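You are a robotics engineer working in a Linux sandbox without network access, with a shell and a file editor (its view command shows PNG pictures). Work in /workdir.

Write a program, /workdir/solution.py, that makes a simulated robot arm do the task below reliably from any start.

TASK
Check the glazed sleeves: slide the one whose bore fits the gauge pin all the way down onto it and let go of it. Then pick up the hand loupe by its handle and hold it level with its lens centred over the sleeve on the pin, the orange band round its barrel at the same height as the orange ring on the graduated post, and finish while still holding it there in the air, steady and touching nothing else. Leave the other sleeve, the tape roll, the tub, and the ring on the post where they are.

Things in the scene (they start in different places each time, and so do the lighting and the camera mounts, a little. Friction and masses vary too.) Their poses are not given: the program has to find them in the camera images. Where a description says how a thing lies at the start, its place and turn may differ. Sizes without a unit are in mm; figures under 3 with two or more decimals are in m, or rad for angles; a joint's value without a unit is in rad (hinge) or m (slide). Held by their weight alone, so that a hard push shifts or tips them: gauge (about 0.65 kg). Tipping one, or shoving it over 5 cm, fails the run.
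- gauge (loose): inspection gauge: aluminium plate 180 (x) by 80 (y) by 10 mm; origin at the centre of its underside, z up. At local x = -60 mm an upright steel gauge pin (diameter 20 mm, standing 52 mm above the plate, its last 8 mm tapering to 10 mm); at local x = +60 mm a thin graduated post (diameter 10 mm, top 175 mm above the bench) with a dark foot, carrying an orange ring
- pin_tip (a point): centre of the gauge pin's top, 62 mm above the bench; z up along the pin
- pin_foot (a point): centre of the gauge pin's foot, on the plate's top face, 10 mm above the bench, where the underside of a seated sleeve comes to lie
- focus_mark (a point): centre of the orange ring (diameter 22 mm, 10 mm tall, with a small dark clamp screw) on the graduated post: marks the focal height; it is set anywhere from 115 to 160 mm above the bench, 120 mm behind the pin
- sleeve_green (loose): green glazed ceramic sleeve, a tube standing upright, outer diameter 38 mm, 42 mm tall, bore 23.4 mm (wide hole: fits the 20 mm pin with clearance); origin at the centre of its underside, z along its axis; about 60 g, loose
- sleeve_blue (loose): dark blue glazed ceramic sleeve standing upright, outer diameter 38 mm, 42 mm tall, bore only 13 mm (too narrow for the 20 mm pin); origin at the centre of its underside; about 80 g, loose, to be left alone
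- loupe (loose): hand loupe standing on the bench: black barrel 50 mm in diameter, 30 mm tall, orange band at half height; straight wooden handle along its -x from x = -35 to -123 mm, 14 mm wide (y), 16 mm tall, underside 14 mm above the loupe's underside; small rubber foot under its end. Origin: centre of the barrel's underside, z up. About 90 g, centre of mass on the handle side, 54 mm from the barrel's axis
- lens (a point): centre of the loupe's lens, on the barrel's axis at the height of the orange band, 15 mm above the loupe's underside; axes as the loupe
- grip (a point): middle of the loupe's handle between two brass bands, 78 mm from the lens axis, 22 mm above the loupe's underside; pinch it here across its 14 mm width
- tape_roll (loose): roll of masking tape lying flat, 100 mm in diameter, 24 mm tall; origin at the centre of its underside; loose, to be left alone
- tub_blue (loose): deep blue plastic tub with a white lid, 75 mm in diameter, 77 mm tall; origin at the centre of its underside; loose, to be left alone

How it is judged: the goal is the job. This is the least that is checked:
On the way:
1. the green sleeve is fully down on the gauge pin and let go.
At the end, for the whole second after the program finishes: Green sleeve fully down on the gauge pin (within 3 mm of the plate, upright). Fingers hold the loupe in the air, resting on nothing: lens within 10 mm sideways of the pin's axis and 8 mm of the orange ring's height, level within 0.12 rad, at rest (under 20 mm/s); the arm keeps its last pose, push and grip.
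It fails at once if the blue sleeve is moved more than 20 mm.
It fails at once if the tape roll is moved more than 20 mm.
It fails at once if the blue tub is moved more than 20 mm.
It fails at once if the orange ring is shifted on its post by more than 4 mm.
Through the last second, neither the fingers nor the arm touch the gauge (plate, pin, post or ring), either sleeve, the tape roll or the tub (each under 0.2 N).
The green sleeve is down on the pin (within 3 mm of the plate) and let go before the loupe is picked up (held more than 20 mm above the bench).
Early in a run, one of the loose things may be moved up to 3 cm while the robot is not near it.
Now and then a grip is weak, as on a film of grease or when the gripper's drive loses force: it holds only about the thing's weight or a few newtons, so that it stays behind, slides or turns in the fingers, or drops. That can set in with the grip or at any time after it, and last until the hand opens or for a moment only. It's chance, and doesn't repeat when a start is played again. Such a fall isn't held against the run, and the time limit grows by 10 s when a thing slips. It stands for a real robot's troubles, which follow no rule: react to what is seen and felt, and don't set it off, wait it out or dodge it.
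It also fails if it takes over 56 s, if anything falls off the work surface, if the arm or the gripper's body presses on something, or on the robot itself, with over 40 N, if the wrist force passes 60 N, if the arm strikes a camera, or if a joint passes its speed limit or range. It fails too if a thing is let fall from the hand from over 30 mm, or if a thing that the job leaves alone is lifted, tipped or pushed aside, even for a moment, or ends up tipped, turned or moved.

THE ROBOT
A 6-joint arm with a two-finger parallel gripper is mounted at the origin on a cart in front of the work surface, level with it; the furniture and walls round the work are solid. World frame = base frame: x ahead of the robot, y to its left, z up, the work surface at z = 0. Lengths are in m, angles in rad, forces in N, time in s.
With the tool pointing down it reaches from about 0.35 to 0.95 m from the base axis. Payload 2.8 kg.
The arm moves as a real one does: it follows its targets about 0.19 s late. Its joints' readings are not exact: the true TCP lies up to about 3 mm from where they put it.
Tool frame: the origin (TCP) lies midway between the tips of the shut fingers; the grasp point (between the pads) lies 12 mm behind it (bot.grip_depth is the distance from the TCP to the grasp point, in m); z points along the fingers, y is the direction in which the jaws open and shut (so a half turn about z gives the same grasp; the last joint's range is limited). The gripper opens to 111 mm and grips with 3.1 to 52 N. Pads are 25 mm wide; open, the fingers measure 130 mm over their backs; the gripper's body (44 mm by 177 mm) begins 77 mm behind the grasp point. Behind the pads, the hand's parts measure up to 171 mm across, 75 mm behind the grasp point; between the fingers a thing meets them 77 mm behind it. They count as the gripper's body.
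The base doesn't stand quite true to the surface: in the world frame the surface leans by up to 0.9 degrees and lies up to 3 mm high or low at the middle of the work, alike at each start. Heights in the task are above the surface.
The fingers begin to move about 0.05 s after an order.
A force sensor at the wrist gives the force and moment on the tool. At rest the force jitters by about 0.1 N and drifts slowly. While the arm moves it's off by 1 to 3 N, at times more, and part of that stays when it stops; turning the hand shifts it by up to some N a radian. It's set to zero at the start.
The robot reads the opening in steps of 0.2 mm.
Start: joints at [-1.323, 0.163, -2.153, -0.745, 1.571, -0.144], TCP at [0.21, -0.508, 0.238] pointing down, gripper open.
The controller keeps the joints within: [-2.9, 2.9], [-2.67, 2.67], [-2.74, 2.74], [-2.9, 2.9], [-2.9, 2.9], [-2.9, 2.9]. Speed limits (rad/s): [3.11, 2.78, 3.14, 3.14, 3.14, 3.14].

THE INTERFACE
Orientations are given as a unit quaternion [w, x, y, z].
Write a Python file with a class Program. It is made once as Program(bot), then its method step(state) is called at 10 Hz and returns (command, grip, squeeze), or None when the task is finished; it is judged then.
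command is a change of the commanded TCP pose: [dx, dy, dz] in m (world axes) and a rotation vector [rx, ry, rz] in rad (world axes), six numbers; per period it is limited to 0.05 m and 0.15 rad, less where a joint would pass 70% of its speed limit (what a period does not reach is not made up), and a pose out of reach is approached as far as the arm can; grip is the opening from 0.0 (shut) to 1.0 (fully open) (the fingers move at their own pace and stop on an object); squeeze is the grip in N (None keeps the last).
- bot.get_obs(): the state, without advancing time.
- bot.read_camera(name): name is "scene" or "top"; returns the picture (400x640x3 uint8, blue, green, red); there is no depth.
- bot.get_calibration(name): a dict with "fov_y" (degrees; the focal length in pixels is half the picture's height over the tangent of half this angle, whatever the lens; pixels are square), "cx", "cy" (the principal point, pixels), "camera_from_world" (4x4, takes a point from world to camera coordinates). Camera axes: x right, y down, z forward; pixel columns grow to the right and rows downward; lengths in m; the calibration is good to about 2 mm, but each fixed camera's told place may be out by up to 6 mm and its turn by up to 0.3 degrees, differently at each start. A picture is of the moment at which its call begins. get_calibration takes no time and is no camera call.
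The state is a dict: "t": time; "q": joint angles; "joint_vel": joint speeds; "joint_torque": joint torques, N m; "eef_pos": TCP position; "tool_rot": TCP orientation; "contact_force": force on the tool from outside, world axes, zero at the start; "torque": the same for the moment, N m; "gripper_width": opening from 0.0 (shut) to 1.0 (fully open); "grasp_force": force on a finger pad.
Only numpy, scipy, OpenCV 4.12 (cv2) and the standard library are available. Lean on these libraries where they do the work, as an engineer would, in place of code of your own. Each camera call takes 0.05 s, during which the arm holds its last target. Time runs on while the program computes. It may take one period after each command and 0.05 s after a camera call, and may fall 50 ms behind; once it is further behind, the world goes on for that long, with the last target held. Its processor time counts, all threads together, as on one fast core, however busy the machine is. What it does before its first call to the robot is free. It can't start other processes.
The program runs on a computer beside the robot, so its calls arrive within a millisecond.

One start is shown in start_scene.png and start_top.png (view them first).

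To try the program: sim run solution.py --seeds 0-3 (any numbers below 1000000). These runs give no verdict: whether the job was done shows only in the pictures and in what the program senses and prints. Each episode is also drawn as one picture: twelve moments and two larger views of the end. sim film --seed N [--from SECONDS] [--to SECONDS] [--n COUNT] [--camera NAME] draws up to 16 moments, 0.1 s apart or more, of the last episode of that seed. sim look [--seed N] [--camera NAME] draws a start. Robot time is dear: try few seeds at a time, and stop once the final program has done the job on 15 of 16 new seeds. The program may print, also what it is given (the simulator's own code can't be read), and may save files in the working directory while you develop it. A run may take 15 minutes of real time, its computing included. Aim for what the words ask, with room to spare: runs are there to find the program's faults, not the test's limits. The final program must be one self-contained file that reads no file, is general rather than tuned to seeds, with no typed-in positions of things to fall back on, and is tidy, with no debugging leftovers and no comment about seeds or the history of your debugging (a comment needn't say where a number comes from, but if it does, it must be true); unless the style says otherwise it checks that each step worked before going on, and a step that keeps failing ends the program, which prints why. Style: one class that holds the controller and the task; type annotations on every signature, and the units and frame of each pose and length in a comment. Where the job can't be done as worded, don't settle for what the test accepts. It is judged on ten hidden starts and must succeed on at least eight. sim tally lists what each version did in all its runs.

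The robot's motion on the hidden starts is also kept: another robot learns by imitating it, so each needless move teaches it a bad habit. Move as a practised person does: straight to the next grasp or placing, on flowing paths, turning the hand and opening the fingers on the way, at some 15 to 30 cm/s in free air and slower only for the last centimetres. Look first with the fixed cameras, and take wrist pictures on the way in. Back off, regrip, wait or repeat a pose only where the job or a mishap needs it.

View /workdir/start_scene.png

View /workdir/start_top.png

```bash
cd /workdir; ls -la; sim --help; sim run --help; sim look --help; sim film --help; python -V; nproc
```

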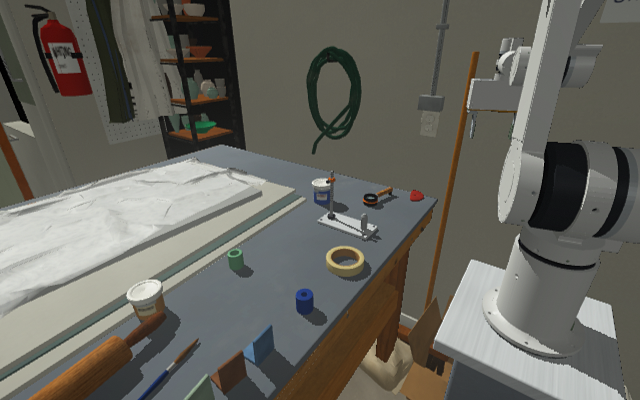

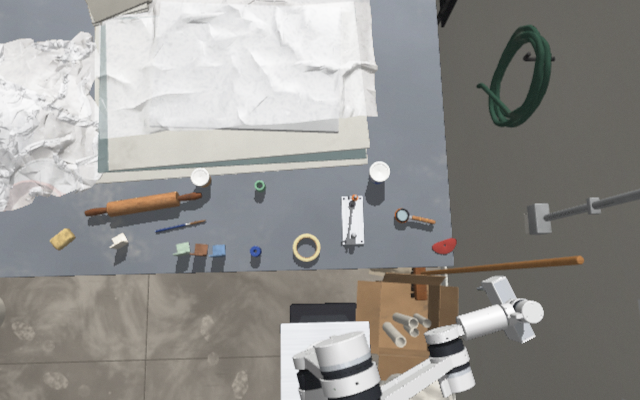

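```text
total 656
drwxr-xr-x  3 agent agent   4096 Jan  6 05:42 .
drwxr-xr-x 23 root  root    4096 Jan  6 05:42 ..
drwxr-xr-x  2 agent agent   4096 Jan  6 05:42 pics
-rw-r--r--  1 agent agent 327808 Jan  1  1970 start_scene.png
-rw-r--r--  1 agent agent 324110 Jan  1  1970 start_top.png
usage: sim [-h] {run,look,film,tally} ...

positional arguments:
  {run,look,film,tally}

options:
  -h, --help            show this help message and exit
usage: sim run [-h] [--seeds SEEDS] [--film] program

positional arguments:
  program

options:
  -h, --help     show this help message and exit
  --seeds SEEDS
  --film
usage: sim look [-h] [--seed SEED] [--camera CAMERA]

options:
  -h, --help       show this help message and exit
  --seed SEED
  --camera CAMERA
usage: sim film [-h] [--seed SEED] [--from START] [--to STOP] [--n N]
                [--camera CAMERA]

options:
  -h, --help       show this help message and exit
  --seed SEED
  --from START
  --to STOP
  --n N
  --camera CAMERA
Python 3.13.15
4
```

```bash
cd /workdir; for s in 0 1 2 3 4 5; do sim look --seed $s; done; ls -la pics; python -c "import cv2,scipy,numpy;print(cv2.__version__,scipy.__version__,numpy.__version__)"; sim tally
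```

```text
picture: /workdir/pics/look_1.png
picture: /workdir/pics/look_2.png
picture: /workdir/pics/look_3.png
picture: /workdir/pics/look_4.png
picture: /workdir/pics/look_5.png
picture: /workdir/pics/look_6.png
total 1988
drwxr-xr-x 2 agent agent   4096 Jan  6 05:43 .
drwxr-xr-x 3 agent agent   4096 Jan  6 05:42 ..
-rw-r--r-- 1 agent agent 329784 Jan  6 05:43 look_1.png
-rw-r--r-- 1 agent agent 335982 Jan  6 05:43 look_2.png
-rw-r--r-- 1 agent agent 347537 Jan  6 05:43 look_3.png
-rw-r--r-- 1 agent agent 333096 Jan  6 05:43 look_4.png
-rw-r--r-- 1 agent agent 335309 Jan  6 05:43 look_5.png
-rw-r--r-- 1 agent agent 334880 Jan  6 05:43 look_6.png
4.12.0 1.16.1 2.3.5
no runs yet
```

```bash
cd /workdir; for s in 0 1 2 3 4 5 6 7 8 9 10 11; do for c in scene top; do p=$(sim look --seed $s --camera $c | awk '{print $2}'); mkdir -p data; cp $p data/look_${s}_$c.png; done; done
python -c "
import cv2,numpy as np
print(cv2.imread('data/look_0_top.png').shape)
T=[cv2.resize(cv2.imread(f'data/look_{s}_top.png')[140:300,200:480],None,fx=2,fy=2,interpolation=cv2.INTER_CUBIC) for s in range(12)]
cv2.imwrite('m_top.png',np.vstack([np.hstack(T[i:i+3]) for i in range(0,12,3)]))
T=[cv2.resize(cv2.imread(f'data/look_{s}_scene.png')[140:340,180:460],None,fx=2,fy=2,interpolation=cv2.INTER_CUBIC) for s in range(12)]
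cv2.imwrite('m_scene.png',np.vstack([np.hstack(T[i:i+3]) for i in range(0,12,3)]))
"
```

View /workdir/m_top.png

View /workdir/m_scene.png

```text
(400, 640, 3)
```

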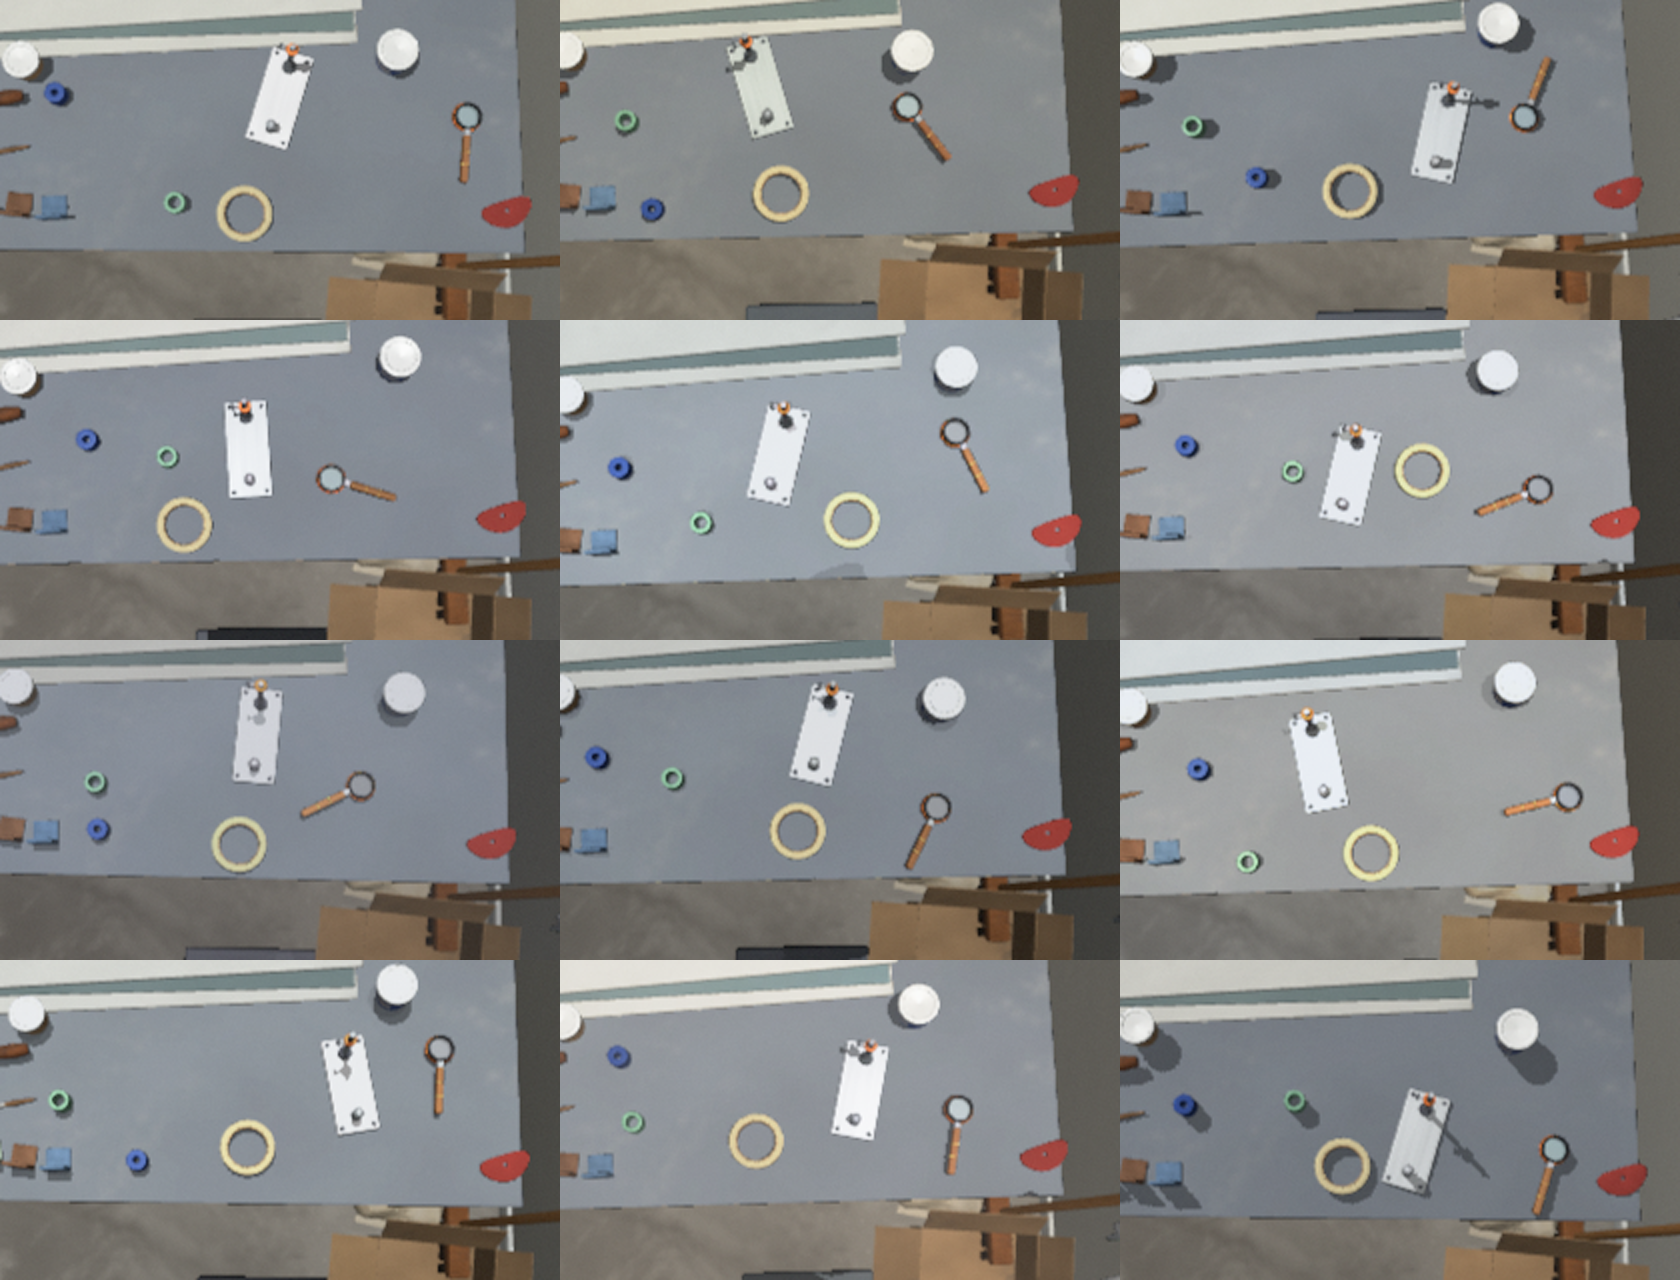

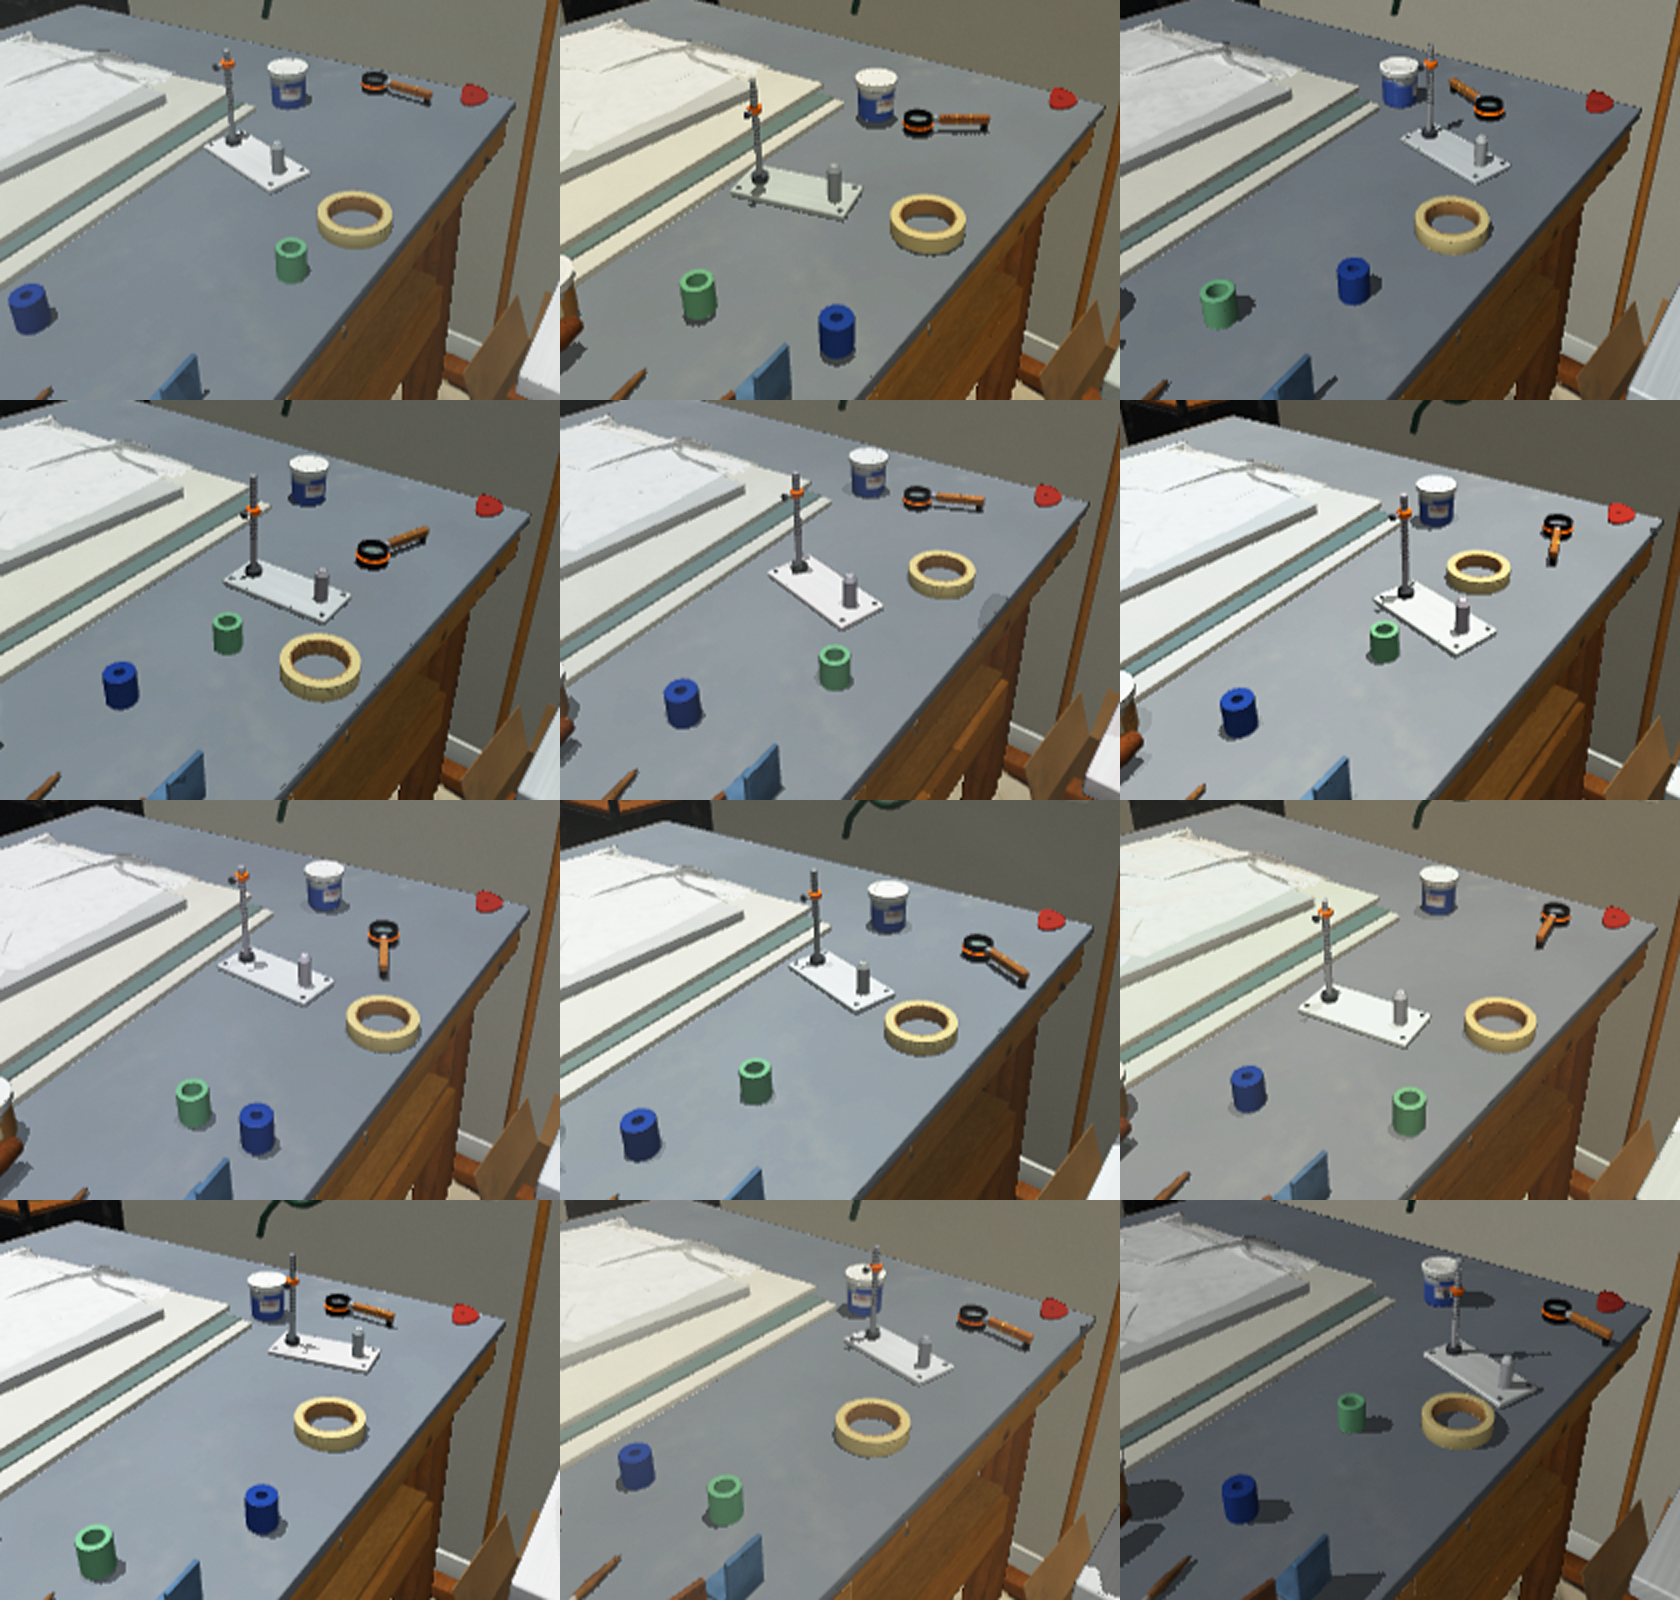

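```bash
cd /workdir; cat > probe.py <<'E'
import pickle, os, glob, numpy as np
class Program:
    def __init__(self, bot):
        self.bot=bot
    def step(self, s):
        b=self.bot
        d={'s':s}
        for c in ('scene','top'):
            d[c]=[b.read_camera(c) for _ in range(2)]; d['cal_'+c]=b.get_calibration(c)
        n=len(glob.glob('/workdir/data/p_*.pkl'))
        import time
        pickle.dump(d,open(f'/workdir/data/p_{time.time_ns()}.pkl','wb'))
        print(s, d['cal_scene'], d['cal_top'], b.grip_depth,[a for a in dir(b) if a[0]!='_'])
        return None
E
sim run probe.py --seeds 0-1; ls data | grep pkl
```

```text
seed 0: ran (1.5 s)
  peaks (forces smoothed over 0.04 s; joint_speed as a share of its limit): {'wrist_N': 0.02, 'joint_speed': 0.0}
  printed:
    {'t': 0.0, 'q': array([-1.32342563,  0.16306695, -2.15377434, -0.74448198,  1.57080014,
           -0.14447445]), 'joint_vel': array([ 0.00153727, -0.00086655, -0.00319281, -0.0014294 , -0.00268608,
           -0.00033433]), 'joint_torque': array([-1.08948935e-01, -2.29179649e+01,  1.66036883e+01, -4.36422309e+00,
           -1.42475364e-03,  1.65675555e-03]), 'eef_pos': array([ 0.20989483, -0.50791032,  0.23786776]), 'tool_rot': array([-5.24864467e-04,  8.31232069e-01, -5.55925027e-01, -5.79008366e-04]), 'contact_force': array([0., 0., 0.]), 'torque': array([-8.48443154e-05, -1.19378662e-03,  7.22133944e-04]), 'grasp_force': 0.0, 'gripper_width': 0.9998377793799567} {'fov_y': 64.36762879668628, 'cx': 325.3781913596932, 'cy': 197.17255753234616, 'camera_from_world': array([[-0.8317757 , -0.55440837, -0.02793815,  0.43475479],
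           [-0.2288139 ,  0.38827306, -0.89268596,  0.22567754],
           [ 0.5057602 , -0.73612186, -0.44981244,  0.67739358],
           [ 0.        ,  0.        ,  0.        ,  1.        ]])} {'fov_y': 47.11020115377135, 'cx': 327.2073203655605, 'cy': 200.03271358388528, 'camera_from_world': array([[ 0.00260113, -0.99999155,  0.0031848 ,  0.01207478],
           [-0.98657402, -0.00308626, -0.16328557,  0.57414438],
           [ 0.16329402, -0.00271731, -0.98657371,  1.61048662],
           [ 0.        ,  0.        ,  0.        ,  1.        ]])} 0.0115 ['PlanningError', 'get_calibration', 'get_obs', 'grip_depth', 'read_camera']
seed 1: ran (1.5 s)
  peaks (forces smoothed over 0.04 s; joint_speed as a share of its limit): {'wrist_N': 0.02, 'joint_speed': 0.0}
  printed:
    {'t': 0.0, 'q': array([-1.32339086,  0.16309883, -2.15382284, -0.7445166 ,  1.57080996,
           -0.14438246]), 'joint_vel': array([-0.00069155,  0.00070461, -0.00271744, -0.00022213,  0.00351602,
            0.00247792]), 'joint_torque': array([-1.08073463e-01, -2.29232589e+01,  1.66056864e+01, -4.36362354e+00,
            3.03645935e-03,  3.80142373e-03]), 'eef_pos': array([ 0.20991062, -0.50788631,  0.2378349 ]), 'tool_rot': array([-5.43798301e-04,  8.31216149e-01, -5.55948799e-01, -5.92740334e-04]), 'contact_force': array([0., 0., 0.]), 'torque': array([0.01383667, 0.00922391, 0.00521381]), 'grasp_force': 0.0, 'gripper_width': 0.9998377793799567} {'fov_y': 64.36762879668628, 'cx': 325.3781913596932, 'cy': 197.17255753234616, 'camera_from_world': array([[-0.80564574, -0.59232703, -0.00914527,  0.47182428],
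           [-0.26287448,  0.37129456, -0.89052645,  0.23790249],
           [ 0.53087848, -0.71504478, -0.45483953,  0.67030389],
           [ 0.        ,  0.        ,  0.        ,  1.        ]])} {'fov_y': 47.11020115377135, 'cx': 327.2073203655605, 'cy': 200.03271358388528, 'camera_from_world': array([[-0.0191627 , -0.99981064,  0.00338781,  0.00765069],
           [-0.98951289,  0.01847991, -0.14325756,  0.54030832],
           [ 0.14316783, -0.00609748, -0.98967964,  1.61741823],
           [ 0.        ,  0.        ,  0.        ,  1.        ]])} 0.0115 ['PlanningError', 'get_calibration', 'get_obs', 'grip_depth', 'read_camera']
2 run
p_1799214248544198171.pkl
p_1799214248751037889.pkl
```

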